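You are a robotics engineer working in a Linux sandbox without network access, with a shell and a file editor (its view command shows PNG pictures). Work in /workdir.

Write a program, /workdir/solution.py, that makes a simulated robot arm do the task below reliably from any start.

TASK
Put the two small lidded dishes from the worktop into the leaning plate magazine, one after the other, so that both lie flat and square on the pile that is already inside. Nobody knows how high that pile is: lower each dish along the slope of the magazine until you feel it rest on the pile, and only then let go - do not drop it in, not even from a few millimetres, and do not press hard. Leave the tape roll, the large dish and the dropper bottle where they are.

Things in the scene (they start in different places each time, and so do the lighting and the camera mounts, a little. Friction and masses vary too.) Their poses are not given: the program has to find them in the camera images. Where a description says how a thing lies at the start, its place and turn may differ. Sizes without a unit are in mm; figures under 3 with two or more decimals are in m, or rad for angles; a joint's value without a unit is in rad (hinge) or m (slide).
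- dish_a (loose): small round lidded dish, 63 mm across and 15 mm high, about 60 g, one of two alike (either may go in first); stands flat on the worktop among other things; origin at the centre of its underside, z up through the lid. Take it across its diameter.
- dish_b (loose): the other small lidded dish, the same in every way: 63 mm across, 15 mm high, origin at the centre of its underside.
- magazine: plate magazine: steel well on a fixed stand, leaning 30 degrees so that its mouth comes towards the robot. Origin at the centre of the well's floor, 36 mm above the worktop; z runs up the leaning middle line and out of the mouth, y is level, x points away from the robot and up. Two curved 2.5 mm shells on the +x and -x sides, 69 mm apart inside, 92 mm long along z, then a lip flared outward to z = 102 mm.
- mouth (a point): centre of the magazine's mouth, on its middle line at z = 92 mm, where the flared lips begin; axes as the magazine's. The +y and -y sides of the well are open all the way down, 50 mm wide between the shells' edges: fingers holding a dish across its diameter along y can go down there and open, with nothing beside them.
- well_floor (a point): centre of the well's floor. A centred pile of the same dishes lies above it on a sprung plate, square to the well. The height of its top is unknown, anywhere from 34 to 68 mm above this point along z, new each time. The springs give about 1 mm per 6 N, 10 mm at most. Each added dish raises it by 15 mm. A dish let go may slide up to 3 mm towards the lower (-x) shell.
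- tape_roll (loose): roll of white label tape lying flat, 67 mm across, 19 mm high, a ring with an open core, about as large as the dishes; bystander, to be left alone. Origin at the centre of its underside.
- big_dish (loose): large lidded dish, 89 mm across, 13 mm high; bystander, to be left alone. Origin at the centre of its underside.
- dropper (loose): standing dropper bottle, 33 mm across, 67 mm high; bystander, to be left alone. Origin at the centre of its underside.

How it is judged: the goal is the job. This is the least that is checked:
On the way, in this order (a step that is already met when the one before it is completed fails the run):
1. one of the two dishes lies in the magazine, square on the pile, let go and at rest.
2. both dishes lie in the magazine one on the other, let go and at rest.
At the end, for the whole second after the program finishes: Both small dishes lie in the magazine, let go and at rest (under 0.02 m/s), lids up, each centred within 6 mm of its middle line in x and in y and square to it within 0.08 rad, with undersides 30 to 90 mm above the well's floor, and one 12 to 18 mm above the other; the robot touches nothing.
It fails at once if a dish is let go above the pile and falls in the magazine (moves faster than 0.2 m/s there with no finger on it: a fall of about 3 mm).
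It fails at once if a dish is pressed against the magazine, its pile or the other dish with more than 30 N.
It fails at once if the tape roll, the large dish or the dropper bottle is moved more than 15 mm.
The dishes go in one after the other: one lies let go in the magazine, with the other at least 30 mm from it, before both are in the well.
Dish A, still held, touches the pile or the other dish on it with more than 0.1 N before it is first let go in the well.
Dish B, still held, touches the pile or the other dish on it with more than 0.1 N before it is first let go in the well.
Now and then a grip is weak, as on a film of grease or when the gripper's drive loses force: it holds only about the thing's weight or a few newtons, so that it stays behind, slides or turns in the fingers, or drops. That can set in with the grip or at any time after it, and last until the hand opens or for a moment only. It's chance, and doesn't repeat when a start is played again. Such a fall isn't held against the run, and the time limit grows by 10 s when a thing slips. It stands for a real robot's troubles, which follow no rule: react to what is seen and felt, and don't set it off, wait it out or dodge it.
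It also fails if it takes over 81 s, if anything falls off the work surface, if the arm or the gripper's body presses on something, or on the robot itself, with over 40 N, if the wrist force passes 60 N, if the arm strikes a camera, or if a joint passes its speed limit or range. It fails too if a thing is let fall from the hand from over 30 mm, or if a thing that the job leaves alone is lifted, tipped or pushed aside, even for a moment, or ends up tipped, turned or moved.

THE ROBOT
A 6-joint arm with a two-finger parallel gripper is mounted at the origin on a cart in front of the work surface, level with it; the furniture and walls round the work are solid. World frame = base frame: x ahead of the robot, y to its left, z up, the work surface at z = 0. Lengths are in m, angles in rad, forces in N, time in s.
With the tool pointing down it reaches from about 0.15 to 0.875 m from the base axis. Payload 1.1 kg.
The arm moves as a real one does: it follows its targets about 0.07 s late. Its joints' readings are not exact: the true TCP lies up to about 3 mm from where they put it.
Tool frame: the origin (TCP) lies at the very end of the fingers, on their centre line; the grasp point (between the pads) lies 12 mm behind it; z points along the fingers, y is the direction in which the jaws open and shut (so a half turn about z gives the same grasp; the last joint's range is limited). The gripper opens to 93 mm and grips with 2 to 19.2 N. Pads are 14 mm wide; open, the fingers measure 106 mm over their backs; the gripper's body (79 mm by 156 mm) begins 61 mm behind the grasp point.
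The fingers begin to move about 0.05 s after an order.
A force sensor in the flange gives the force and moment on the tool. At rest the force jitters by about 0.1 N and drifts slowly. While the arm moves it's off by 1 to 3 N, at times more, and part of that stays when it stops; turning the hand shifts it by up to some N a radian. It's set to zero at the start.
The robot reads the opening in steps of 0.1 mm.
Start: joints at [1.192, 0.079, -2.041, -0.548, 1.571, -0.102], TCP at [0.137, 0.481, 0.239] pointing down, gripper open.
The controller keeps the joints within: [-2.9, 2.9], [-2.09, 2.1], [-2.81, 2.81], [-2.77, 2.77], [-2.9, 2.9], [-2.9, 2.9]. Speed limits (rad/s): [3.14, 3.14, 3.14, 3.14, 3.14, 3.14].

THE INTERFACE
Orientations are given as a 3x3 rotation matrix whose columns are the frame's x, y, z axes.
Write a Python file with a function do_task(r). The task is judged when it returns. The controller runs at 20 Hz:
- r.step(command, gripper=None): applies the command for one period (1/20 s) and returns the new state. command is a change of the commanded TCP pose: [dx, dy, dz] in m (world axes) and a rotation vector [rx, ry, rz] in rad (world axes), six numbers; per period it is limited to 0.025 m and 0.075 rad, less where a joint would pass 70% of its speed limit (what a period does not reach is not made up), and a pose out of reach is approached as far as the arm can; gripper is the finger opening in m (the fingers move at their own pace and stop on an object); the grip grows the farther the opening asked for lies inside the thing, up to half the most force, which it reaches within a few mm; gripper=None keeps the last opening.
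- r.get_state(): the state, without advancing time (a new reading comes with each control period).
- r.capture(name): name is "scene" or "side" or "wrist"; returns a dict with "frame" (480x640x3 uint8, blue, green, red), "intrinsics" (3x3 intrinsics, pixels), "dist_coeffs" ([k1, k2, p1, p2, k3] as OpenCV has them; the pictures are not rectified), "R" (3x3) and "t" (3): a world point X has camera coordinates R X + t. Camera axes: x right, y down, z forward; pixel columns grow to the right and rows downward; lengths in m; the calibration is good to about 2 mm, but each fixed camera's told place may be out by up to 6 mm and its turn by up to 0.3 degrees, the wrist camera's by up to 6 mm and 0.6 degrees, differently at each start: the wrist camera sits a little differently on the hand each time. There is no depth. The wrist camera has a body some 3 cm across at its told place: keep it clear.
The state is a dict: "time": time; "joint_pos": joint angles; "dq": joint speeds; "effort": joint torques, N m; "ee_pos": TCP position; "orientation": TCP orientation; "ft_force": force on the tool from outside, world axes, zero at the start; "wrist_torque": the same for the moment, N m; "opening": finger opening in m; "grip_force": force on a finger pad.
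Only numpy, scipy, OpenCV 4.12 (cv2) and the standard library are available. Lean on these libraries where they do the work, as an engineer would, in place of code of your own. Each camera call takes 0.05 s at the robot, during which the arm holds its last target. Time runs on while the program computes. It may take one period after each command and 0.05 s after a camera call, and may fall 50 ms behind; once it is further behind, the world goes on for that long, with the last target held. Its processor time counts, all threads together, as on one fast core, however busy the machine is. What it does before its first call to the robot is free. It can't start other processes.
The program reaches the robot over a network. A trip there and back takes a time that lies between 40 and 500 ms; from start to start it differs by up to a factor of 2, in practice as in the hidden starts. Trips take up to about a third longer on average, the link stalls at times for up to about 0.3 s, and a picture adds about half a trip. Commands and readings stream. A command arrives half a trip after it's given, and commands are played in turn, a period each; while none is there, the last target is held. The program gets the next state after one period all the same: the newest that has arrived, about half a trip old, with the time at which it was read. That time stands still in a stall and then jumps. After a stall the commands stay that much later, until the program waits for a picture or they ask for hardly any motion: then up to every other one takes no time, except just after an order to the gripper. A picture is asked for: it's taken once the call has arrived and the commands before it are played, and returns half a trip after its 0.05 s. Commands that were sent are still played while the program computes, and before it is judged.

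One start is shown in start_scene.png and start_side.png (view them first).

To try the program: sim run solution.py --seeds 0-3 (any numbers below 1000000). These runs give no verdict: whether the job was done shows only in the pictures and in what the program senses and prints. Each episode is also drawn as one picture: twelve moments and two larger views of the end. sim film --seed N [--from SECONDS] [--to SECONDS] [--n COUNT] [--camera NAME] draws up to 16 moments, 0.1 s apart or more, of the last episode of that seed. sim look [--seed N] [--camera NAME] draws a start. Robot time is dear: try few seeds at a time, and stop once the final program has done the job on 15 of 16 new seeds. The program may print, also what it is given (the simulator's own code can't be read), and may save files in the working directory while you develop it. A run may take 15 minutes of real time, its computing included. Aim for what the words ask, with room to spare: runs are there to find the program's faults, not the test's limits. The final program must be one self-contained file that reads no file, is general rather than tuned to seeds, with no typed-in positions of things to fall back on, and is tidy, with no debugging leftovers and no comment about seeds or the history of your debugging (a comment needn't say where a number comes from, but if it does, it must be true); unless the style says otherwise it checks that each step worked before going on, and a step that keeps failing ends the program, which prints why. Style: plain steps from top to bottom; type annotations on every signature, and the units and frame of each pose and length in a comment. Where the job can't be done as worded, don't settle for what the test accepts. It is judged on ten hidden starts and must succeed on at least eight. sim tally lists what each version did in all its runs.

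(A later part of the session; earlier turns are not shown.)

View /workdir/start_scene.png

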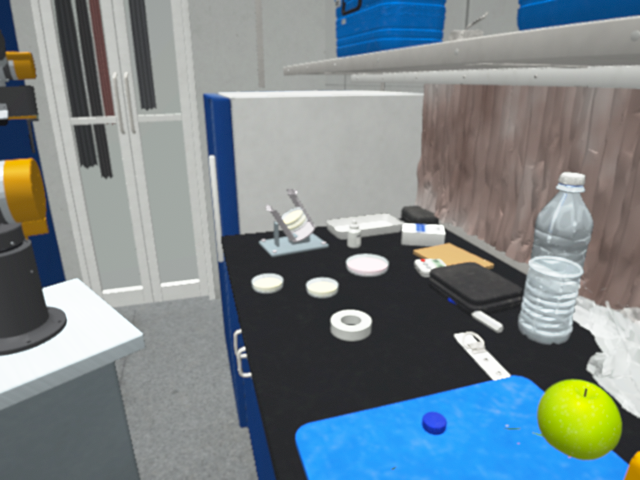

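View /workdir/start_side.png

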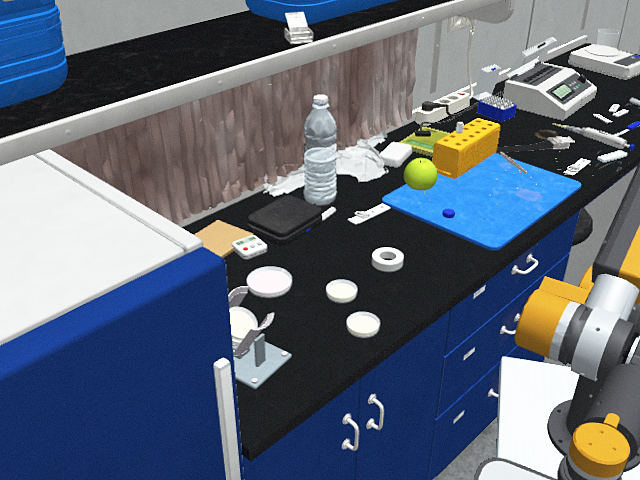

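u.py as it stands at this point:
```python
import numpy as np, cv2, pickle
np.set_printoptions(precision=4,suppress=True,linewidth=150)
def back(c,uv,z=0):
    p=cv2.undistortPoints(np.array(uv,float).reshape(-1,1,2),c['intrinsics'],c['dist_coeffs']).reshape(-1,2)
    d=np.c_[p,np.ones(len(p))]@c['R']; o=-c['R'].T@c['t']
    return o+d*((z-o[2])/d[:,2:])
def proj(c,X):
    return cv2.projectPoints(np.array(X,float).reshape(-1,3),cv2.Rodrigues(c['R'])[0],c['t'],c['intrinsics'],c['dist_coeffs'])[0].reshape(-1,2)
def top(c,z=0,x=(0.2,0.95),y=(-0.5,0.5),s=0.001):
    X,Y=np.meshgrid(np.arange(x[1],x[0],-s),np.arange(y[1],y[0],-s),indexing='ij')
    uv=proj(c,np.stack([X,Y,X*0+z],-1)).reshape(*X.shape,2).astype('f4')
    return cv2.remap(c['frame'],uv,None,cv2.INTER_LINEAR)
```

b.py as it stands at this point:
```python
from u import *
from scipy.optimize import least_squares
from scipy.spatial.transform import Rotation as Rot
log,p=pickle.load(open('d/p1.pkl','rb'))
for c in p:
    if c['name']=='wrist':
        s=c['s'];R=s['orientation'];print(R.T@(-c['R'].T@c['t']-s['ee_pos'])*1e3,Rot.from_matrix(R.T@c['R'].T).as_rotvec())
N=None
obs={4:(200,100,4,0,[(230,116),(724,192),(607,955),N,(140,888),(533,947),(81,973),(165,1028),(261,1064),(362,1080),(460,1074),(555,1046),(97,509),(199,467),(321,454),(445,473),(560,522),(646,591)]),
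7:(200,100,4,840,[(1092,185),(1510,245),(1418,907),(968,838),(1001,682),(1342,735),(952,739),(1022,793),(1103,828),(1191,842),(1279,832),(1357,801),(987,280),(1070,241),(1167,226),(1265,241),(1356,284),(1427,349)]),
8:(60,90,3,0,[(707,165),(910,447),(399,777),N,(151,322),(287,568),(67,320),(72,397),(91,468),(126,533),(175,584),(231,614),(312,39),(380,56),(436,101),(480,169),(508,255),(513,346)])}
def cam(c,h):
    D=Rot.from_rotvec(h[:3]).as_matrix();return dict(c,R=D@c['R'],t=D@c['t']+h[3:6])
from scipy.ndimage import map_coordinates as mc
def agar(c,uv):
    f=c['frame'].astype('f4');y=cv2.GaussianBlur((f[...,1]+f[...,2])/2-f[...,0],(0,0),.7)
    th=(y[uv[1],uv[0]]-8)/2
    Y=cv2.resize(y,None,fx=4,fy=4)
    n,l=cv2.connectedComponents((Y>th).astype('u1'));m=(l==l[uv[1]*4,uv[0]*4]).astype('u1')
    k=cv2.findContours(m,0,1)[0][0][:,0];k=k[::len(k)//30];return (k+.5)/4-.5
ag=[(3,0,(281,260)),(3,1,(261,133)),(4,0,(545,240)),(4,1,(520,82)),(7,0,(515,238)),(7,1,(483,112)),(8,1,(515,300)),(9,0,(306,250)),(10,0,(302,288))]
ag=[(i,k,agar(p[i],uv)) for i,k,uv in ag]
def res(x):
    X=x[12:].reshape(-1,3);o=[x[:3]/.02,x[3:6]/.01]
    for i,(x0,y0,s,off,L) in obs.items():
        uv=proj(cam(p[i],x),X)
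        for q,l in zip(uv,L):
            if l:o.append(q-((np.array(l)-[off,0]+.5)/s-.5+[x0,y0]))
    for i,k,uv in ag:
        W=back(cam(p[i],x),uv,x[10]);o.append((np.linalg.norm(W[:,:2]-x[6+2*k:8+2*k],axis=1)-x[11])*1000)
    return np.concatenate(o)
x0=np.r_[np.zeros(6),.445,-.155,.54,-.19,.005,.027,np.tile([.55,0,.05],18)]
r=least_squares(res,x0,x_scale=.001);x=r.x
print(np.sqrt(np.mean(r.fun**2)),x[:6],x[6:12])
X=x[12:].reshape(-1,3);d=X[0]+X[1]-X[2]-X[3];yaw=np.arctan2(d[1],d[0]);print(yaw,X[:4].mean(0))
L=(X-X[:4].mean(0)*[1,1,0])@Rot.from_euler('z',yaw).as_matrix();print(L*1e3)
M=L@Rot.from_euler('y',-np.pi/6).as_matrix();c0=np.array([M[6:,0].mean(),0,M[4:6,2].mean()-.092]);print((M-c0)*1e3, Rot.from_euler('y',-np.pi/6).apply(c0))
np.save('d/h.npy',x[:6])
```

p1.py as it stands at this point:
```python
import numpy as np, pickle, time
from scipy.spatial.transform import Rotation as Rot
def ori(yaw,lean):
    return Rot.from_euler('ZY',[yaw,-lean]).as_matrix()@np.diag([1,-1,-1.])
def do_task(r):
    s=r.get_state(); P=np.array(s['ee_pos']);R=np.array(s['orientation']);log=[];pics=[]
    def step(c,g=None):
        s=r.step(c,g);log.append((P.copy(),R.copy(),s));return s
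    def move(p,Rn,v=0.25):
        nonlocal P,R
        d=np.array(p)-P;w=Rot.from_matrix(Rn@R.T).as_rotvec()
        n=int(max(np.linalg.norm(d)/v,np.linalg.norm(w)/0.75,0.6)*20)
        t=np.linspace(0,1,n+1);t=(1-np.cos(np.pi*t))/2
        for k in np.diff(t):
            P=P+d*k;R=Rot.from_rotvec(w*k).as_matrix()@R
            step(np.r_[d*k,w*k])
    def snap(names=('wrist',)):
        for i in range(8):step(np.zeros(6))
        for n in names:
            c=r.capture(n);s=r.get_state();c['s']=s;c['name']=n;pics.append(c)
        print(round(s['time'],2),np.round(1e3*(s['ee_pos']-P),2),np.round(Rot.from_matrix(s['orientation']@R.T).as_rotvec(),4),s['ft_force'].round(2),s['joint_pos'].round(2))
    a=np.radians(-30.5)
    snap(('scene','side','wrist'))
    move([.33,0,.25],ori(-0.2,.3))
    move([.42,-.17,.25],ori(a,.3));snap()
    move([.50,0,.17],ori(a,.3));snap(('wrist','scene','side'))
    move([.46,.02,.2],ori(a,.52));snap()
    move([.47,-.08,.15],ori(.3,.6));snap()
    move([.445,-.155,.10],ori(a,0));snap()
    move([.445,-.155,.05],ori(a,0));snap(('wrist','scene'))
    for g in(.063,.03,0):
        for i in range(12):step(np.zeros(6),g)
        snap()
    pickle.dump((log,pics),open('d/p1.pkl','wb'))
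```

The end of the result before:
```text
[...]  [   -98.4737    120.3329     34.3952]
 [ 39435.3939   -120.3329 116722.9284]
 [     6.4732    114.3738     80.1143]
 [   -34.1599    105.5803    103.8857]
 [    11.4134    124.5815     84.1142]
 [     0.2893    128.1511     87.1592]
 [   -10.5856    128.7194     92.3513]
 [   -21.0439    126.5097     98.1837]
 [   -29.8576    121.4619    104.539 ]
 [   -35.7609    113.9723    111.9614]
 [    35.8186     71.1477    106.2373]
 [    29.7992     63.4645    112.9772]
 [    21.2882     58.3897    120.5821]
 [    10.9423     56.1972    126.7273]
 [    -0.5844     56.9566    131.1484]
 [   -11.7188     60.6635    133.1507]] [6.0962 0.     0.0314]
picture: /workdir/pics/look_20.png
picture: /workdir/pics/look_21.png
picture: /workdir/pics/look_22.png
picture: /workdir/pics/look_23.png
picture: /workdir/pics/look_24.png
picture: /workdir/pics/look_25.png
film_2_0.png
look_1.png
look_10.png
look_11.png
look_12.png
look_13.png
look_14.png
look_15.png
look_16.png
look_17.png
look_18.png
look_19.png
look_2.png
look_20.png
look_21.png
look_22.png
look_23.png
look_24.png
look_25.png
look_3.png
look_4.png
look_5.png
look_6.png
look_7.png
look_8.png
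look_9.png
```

```bash
cd /workdir; sed -i 's/^X=x\[12:\].reshape(-1,3);d=/X=x[12:].reshape(-1,3);X[3]=X[0]+X[2]-X[1];d=/' b.py; python3 b.py | tail -38; python3 -c "
import cv2,numpy as np
im=[cv2.resize(cv2.imread(f'pics/look_{i}.png')[160:380,180:460],None,fx=1.7,fy=1.7) for i in range(8,20)]
cv2.imwrite('m.png',np.vstack([np.hstack(im[i:i+4]) for i in (0,4,8)]))
im=[cv2.imread(f'pics/look_{i}.png') for i in range(20,26)]
cv2.imwrite('m2.png',np.vstack([np.hstack(im[i:i+3]) for i in (0,3)]))"
```

View /workdir/m.png

View /workdir/m2.png

```text
0.3706097285663808 [ 0.0008 -0.0055 -0.006   0.002   0.0039  0.0006] [ 0.4462 -0.1577  0.5468 -0.1982  0.0083  0.0272]
-0.6905120261058676 [ 0.5343 -0.0182  0.0119]
[[ 65.3159  42.2435  11.8599]
 [ 65.1407 -42.2435  12.5426]
 [-65.3159 -42.2435  11.9941]
 [-65.1407  42.2435  11.3114]
 [-46.7319  23.4668 104.0614]
 [-46.9031 -24.4222 104.3314]
 [-56.3329  27.6151 109.9955]
 [-61.9272  17.3239 107.0705]
 [-64.7337   5.6286 106.1295]
 [-64.8037  -6.5468 105.9514]
 [-61.868  -18.111  107.0484]
 [-56.1619 -28.1803 110.5247]
 [ -1.9579  27.5119 141.3573]
 [  3.9834  17.6427 144.1845]
 [  6.8777   5.7173 146.515 ]
 [  6.7798  -6.5128 146.664 ]
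 [  3.7521 -18.3483 144.7294]
 [ -1.8811 -28.1104 140.8963]]
[[ 24.6686  42.2435 -44.0324]
 [ 24.8582 -42.2435 -43.3537]
 [-88.3948 -42.2435  21.3996]
 [-88.5844  42.2435  20.7208]
 [-26.267   23.4668  91.8403]
 [-26.2802 -24.4222  92.1597]
 [-31.6146  27.6151 101.7798]
 [-37.9219  17.3239 102.0438]
 [-40.8229   5.6286 102.6322]
 [-40.9725  -6.5468 102.5129]
 [-37.8817 -18.111  101.9952]
 [-31.2019 -28.1803 102.1527]
 [ 31.1564  27.5119 101.7524]
 [ 37.7153  17.6427 101.2302]
 [ 41.3871   5.7173 101.8014]
 [ 41.3768  -6.5128 101.9794]
 [ 37.7875 -18.3483 101.8178]
 [ 30.9924 -28.1104 101.3148]] [0.0219 0.     0.0377]
```

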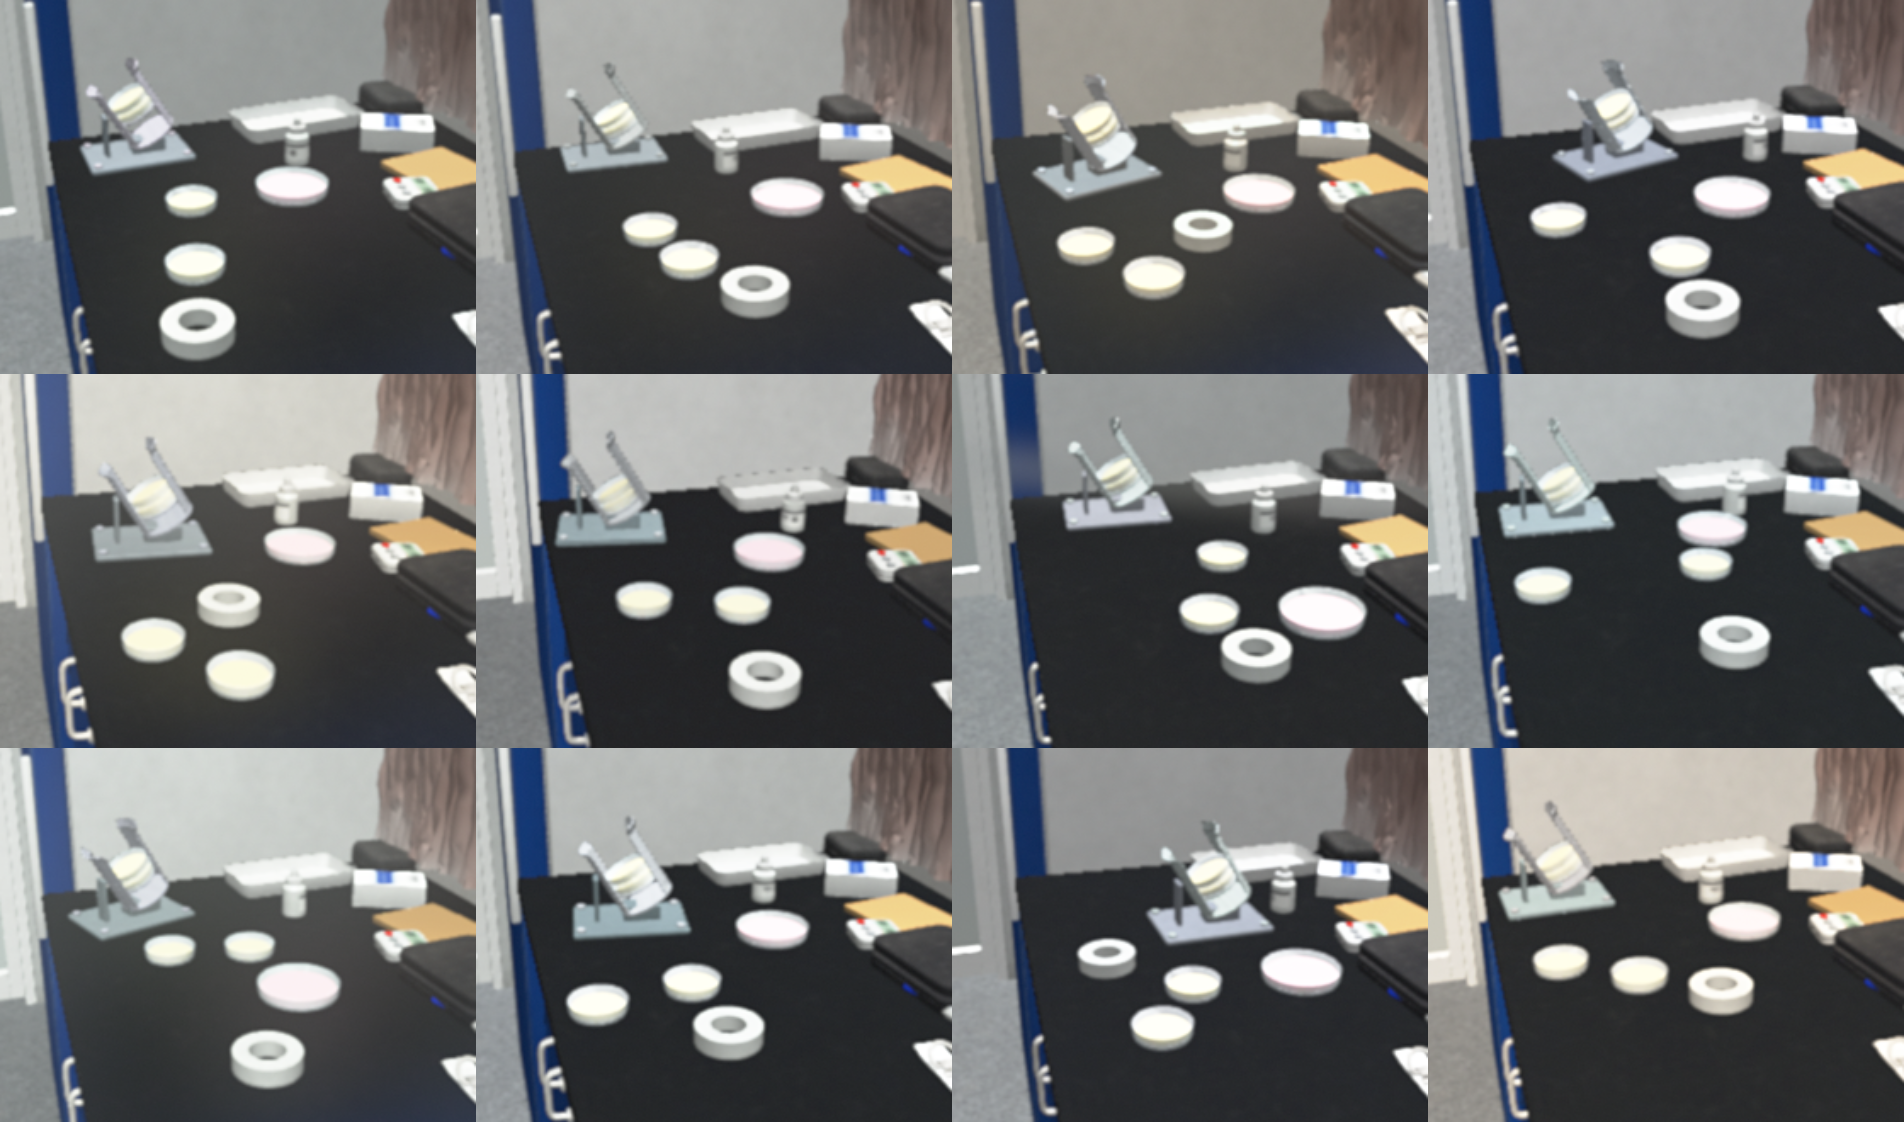

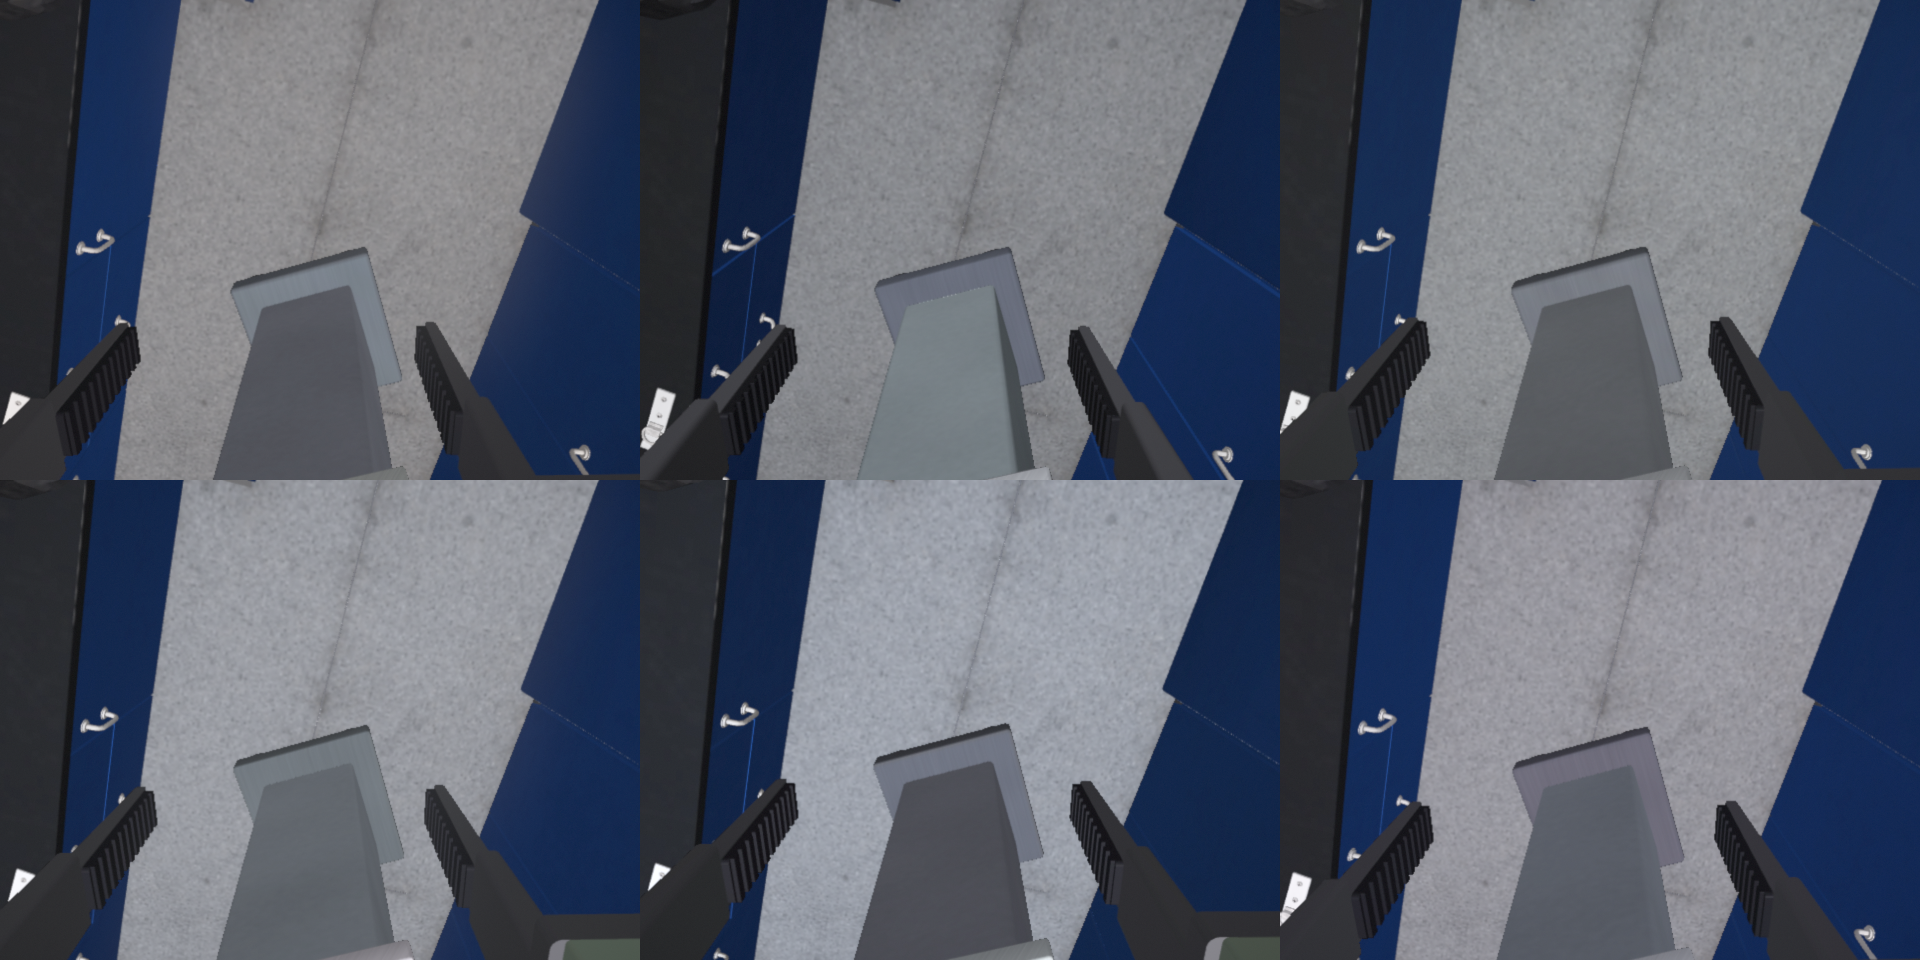

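```bash
cd /workdir; cat > b2.py <<'E'
from u import *
from scipy.optimize import least_squares
from scipy.spatial.transform import Rotation as Rot
log,p=pickle.load(open('d/p1.pkl','rb'));h=np.load('d/h.npy')
c=p[2];s=c['s'];D=Rot.from_rotvec(h[:3]).as_matrix()
R=D@c['R'];t=D@c['t']+h[3:]
T=dict(c,R=R@s['orientation'],t=R@s['ee_pos']+t)
print(-T['R'].T@T['t'],[q['s']['opening'] for q in p])
f=lambda l,x0,off:(np.array(l)-[off,0]+.5)/5-.5+[x0,310]
L=f([(330,88),(370,87),(415,106),(435,267),(47,552),(205,660)],70,0);Rr=f([(662,77),(620,77),(574,97),(563,258),(843,542),(715,650)],420,500)
for a,b in zip(L,Rr):
    r=least_squares(lambda x:(proj(T,[[x[0],x[3]-x[1],x[2]],[x[0],x[3]+x[1],x[2]]])-[a,b]).ravel(),[0,.05,0,0]);print(r.x*1e3)
print()
for a,b,c_,d in ((0,0,(1628,88),(1813,86)),(1,1,(1668,87),(1772,86)),(4,4,(1612,550),(1730,550))):
    o=(p[2]['s']['opening']/2,p[14]['s']['opening']/2)
    r=least_squares(lambda x:(proj(T,[[x[0],x[3]+sg*(x[1]+oo),x[2]] for oo in o for sg in(-1,1)])-[L[a],Rr[b],f(c_,250,1500),f(d,250,1500)]).ravel(),[0,.0,0,0]);print(r.x*1e3,r.fun)
for y in(.0465,.0475):
  for a in (2,3,5):
    for uv,sg in((L[a],-1),(Rr[a],1)):
        print(y,a,least_squares(lambda x:proj(T,[x[0],sg*y,x[1]])[0]-uv,[0,0]).x*1e3)
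# plate corners
def cam(c): return dict(c,R=D@c['R'],t=D@c['t']+h[3:6])
for z in (.002,.006,.009):
  for i,x0,y0,sc,off,l in ((4,200,100,4,0,[(185,58),(786,150),(654,1013),(54,922)]),(7,200,100,4,840,[(1056,144),(1564,216),(1463,970),(913,886)]),(8,60,90,3,0,[(722,124),(968,466),(390,846)])):
    W=back(cam(p[i]),(np.array(l)-[off,0]+.5)/sc-.5+[x0,y0],z);print(z,(((W-[.5343,-.0182,0])@Rot.from_euler('z',-.6905).as_matrix())[:,:2]*1e3).round(1).ravel())
for P,R,s in log[150:235:2]:print(s['time'],P[2].round(4),s['ee_pos'][2].round(4),s['ft_force'].round(2),s['opening'])
E
python3 b2.py
```

```text
[ 0.0834  0.0098 -0.1413] [0.09306, 0.09306, 0.09306, 0.09306, 0.09306, 0.09306, 0.09306, 0.09306, 0.09306, 0.09306, 0.09306, 0.09306, 0.062964, 0.029964, 0.000528]
[-92.0122 122.7751 185.7971 -11.5378]
[-90.5604 115.4845 183.2762 -11.538 ]
[-206.2887  177.7139  389.0199  -25.3535]
[  5.6617  41.1329 -18.7011   1.7072]
[-108.5044  124.9319   98.3854  -13.5036]
[  7.7319  39.7525 -54.0678   1.8286]

[ 8.4256  5.8517 -1.7664  0.6645] [-0.1308  0.3224 -0.1292  0.4328  0.129  -0.4547  0.1299 -0.2992]
[ 8.3858  3.1773 -1.6172  0.603 ] [-0.0728  0.3747 -0.0716  0.3941  0.0717 -0.4152  0.0721 -0.3526]
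[  7.9671   2.5592 -47.1072   0.6589] [ 0.0119  0.5031  0.006  -0.4087 -0.0106  0.0365 -0.0118 -0.1318]
0.0465 2 [ 6.7505 -0.9754]
0.0465 2 [ 8.8242 -4.8181]
0.0465 3 [-5.4843 -1.0884]
0.0465 3 [-2.9684 -5.1205]
0.0465 5 [ -5.7812 -38.3795]
0.0465 5 [ -4.0547 -40.5869]
0.0475 2 [5.39   1.5156]
0.0475 2 [ 6.7918 -1.0979]
0.0475 3 [-7.0619  1.4006]
0.0475 3 [-5.3223 -1.4085]
0.0475 5 [ -7.3641 -36.5526]
0.0475 5 [ -6.4383 -37.8418]
0.002 [ 76.2  53.1  76.4 -53.  -76.1 -53.  -76.2  52.9]
0.002 [ 77.6  53.5  77.7 -52.6 -75.3 -52.5 -75.5  52.8]
0.002 [ 76.6  54.3  75.9 -51.4 -75.7 -51.7]
0.006 [ 75.3  52.3  75.5 -52.4 -75.2 -52.5 -75.2  52.1]
0.006 [ 75.9  52.6  76.  -52.3 -75.3 -52.3 -75.5  51.9]
0.006 [ 75.5  52.2  74.8 -52.1 -74.9 -52.4]
0.009 [ 74.6  51.7  74.8 -52.1 -74.5 -52.1 -74.5  51.5]
0.009 [ 74.6  51.9  74.7 -52.1 -75.3 -52.1 -75.6  51.2]
0.009 [ 74.7  50.7  74.  -52.6 -74.2 -52.9]
9.5667 0.1459 0.1495 [ 2.5  -2.85  2.83] 0.09306
9.6667 0.1422 0.148 [ 2.39 -3.44  3.23] 0.09306
9.7833 0.1375 0.1454 [ 2.76 -3.    2.4 ] 0.09306
9.8667 0.1322 0.1426 [ 2.49 -3.09  1.79] 0.09306
9.975 0.1265 0.1379 [ 1.91 -2.87  1.99] 0.09306
10.0833 0.1207 0.1324 [ 3.53 -2.75  1.99] 0.09306
10.1667 0.1151 0.1278 [ 2.99 -3.01  0.81] 0.09306
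10.275 0.1101 0.1217 [ 2.82 -5.38  1.24] 0.09306
10.3667 0.1058 0.1166 [ 3.41 -5.36  0.31] 0.09306
10.475 0.1027 0.1115 [ 3.97 -5.07  0.8 ] 0.09306
10.575 0.1007 0.108 [ 3.2  -5.98  0.81] 0.09306
10.6833 0.1 0.1044 [ 4.05 -6.03  0.86] 0.09306
10.7667 0.1 0.1024 [ 2.68 -6.3   0.21] 0.09306
10.8833 0.1 0.1011 [ 3.05 -5.98  0.43] 0.09306
10.9833 0.1 0.1007 [ 3.47 -5.96 -0.43] 0.09306
11.0833 0.1 0.1006 [ 3.27 -6.23 -0.71] 0.09306
11.4417 0.0967 0.1004 [ 2.77 -6.21 -0.82] 0.09306
11.5417 0.0875 0.1 [ 2.95 -6.03 -0.52] 0.09306
11.6417 0.075 0.0968 [ 2.81 -6.62  1.61] 0.09306
11.7333 0.0625 0.088 [ 3.81 -7.15  0.58] 0.09306
11.8333 0.0533 0.0749 [ 2.84 -6.82 -0.4 ] 0.09306
11.9333 0.05 0.0629 [ 4.19 -6.67  0.07] 0.09306
12.0417 0.05 0.0528 [ 2.87 -6.25 -0.6 ] 0.09306
12.1333 0.05 0.0496 [ 3.08 -6.19 -0.44] 0.09306
12.2333 0.05 0.0498 [ 3.19 -6.01 -0.1 ] 0.09306
12.325 0.05 0.0498 [ 3.01 -5.94 -0.13] 0.09306
12.9 0.05 0.0504 [ 3.49 -5.76  0.09] 0.09306
12.9917 0.05 0.0504 [ 3.49 -6.13  0.17] 0.090948
13.1 0.05 0.0504 [ 3.49 -5.95 -0.34] 0.068772
13.1917 0.05 0.0504 [ 3.65 -5.87 -0.11] 0.063888
13.2917 0.05 0.0504 [ 3.34 -6.   -0.05] 0.063096
13.3917 0.05 0.0504 [ 3.68 -6.12  0.04] 0.062964
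13.5 0.05 0.0504 [ 3.49 -6.14 -0.12] 0.062964
13.6 0.05 0.0504 [ 3.25 -6.21 -0.02] 0.062964
13.7 0.05 0.0504 [ 3.56 -6.08 -0.12] 0.062964
13.8083 0.05 0.0504 [ 3.15 -6.06 -0.11] 0.062964
14.125 0.05 0.0504 [ 3.32 -6.05 -0.16] 0.062964
14.2333 0.05 0.0504 [ 3.4  -6.21  0.12] 0.060852
14.3333 0.05 0.0504 [ 3.43 -6.06 -0.11] 0.038808
14.4417 0.05 0.0504 [ 3.46 -6.07 -0.05] 0.030888000000000002
14.5417 0.05 0.0504 [ 3.36 -6.22 -0.08] 0.030096
14.625 0.05 0.0504 [ 3.38 -6.31 -0.25] 0.029964
14.7333 0.05 0.0504 [ 3.52 -6.11 -0.02] 0.029964
```

```bash
cd /workdir; python3 - <<'E'
s=open('p1.py').read()
s=s[:s.index("    snap(('scene','side','wrist'))")]+'''    snap()
    move([.36,-.085,.33],ori(a,.45));snap()
    move([.43,.03,.19],ori(a,.52));snap()
    pickle.dump((log,pics),open('d/s_%d.pkl'%(time.time()*1000),'wb'))
    print(pics[0]['intrinsics'].ravel(),pics[0]['dist_coeffs'])
'''
open('p2.py','w').write(s)
E
sim run p2.py --seeds 8,12,14,16,17; python3 -c "
from u import *
import glob
f=[np.vstack([c['frame'] for c in pickle.load(open(g,'rb'))[1][1:]]) for g in sorted(glob.glob('d/s_*'))]
f.append(f[0]*0)
cv2.imwrite('m.png',np.vstack([np.hstack(f[:3]),np.hstack(f[3:6])]))"
```

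View /workdir/m.png

View /workdir/pics/film_2_0.png

```text
seed 8: ran (6.32 s)
  peaks (forces smoothed over 0.04 s; joint_speed as a share of its limit): {'wrist_N': 2.18, 'joint_speed': 0.49}
  printed:
    0.56 [0.01 0.02 0.02] [ 0. -0.  0.] [0.32 0.18 0.18] [ 1.19  0.08 -2.04 -0.55  1.57 -0.1 ]
    3.63 [0.02 0.58 0.5 ] [-0.001  -0.0015  0.0009] [-0.76  6.25 -1.68] [-0.32 -0.53 -2.47 -0.81  1.48  0.19]
    4.97 [0.13 0.15 0.8 ] [-0.0007 -0.0021 -0.0002] [-0.25  6.53 -2.07] [ 0.09  0.11 -2.55 -1.53  1.28  0.55]
    [470.49860732   0.         323.75661048   0.         470.49860732
     236.24404916   0.           0.           1.        ] [-0.01448365  0.          0.          0.          0.        ]
seed 12: ran (6.34 s)
  peaks (forces smoothed over 0.04 s; joint_speed as a share of its limit): {'wrist_N': 1.25, 'joint_speed': 0.49}
  printed:
    0.57 [0.01 0.01 0.02] [ 0. -0. -0.] [-0.15 -0.03 -0.16] [ 1.19  0.08 -2.04 -0.55  1.57 -0.1 ]
    3.62 [0.03 0.06 0.14] [-0.0007 -0.0006 -0.0005] [ 0.07  1.45 -0.38] [-0.32 -0.53 -2.47 -0.81  1.48  0.19]
    4.99 [0.19 0.27 0.92] [-0.0007 -0.0024  0.0001] [ 0.29  1.1  -0.04] [ 0.09  0.11 -2.55 -1.53  1.28  0.55]
    [470.49860732   0.         323.75661048   0.         470.49860732
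     236.24404916   0.           0.           1.        ] [-0.01448365  0.          0.          0.          0.        ]
seed 14: ran (6.3 s)
  peaks (forces smoothed over 0.04 s; joint_speed as a share of its limit): {'wrist_N': 1.24, 'joint_speed': 0.49}
  printed:
    0.55 [0.01 0.02 0.02] [ 0. -0.  0.] [ 0.28  0.21 -0.13] [ 1.19  0.08 -2.04 -0.55  1.57 -0.1 ]
    3.6 [-0.01  0.17  0.45] [-0.0009 -0.0013 -0.0002] [-0.03  0.82  0.08] [-0.32 -0.53 -2.47 -0.81  1.48  0.19]
    4.96 [0.15 0.27 0.84] [-0.0007 -0.0022  0.0001] [ 0.18  0.56 -0.6 ] [ 0.09  0.11 -2.55 -1.53  1.28  0.55]
    [470.49860732   0.         323.75661048   0.         470.49860732
     236.24404916   0.           0.           1.        ] [-0.01448365  0.          0.          0.          0.        ]
seed 16: ran (6.31 s)
  peaks (forces smoothed over 0.04 s; joint_speed as a share of its limit): {'wrist_N': 1.23, 'joint_speed': 0.49}
  printed:
    0.56 [0.   0.01 0.02] [ 0. -0.  0.] [-0.01 -0.    0.1 ] [ 1.19  0.08 -2.04 -0.55  1.57 -0.1 ]
    3.61 [-0.03  0.21  0.48] [-0.001  -0.0014 -0.0001] [-1.86  2.4  -1.19] [-0.32 -0.53 -2.47 -0.81  1.48  0.19]
    4.97 [0.15 0.26 0.83] [-0.0007 -0.0022  0.0001] [-1.98  1.68 -1.13] [ 0.09  0.11 -2.55 -1.53  1.28  0.55]
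    [470.49860732   0.         323.75661048   0.         470.49860732
     236.24404916   0.           0.           1.        ] [-0.01448365  0.          0.          0.          0.        ]
seed 17: ran (6.28 s)
  peaks (forces smoothed over 0.04 s; joint_speed as a share of its limit): {'wrist_N': 1.23, 'joint_speed': 0.49}
  printed:
    0.55 [0.   0.01 0.02] [ 0. -0.  0.] [-0.32  0.19 -0.05] [ 1.19  0.08 -2.04 -0.55  1.57 -0.1 ]
    3.58 [-0.03  0.19  0.48] [-0.001  -0.0014 -0.0002] [ 2.03 -1.81  1.35] [-0.32 -0.53 -2.47 -0.81  1.48  0.19]
    4.94 [0.12 0.26 0.8 ] [-0.0007 -0.0021  0.0001] [ 1.73 -1.84  0.73] [ 0.09  0.11 -2.55 -1.53  1.28  0.55]
    [470.49860732   0.         323.75661048   0.         470.49860732
     236.24404916   0.           0.           1.        ] [-0.01448365  0.          0.          0.          0.        ]
seed 8 drawn, picture: /workdir/pics/film_7_8.png
seed 12 drawn, picture: /workdir/pics/film_7_12.png
seed 14 drawn, picture: /workdir/pics/film_7_14.png
seed 16 drawn, picture: /workdir/pics/film_7_16.png
seed 17 drawn, picture: /workdir/pics/film_7_17.png
5 run
```

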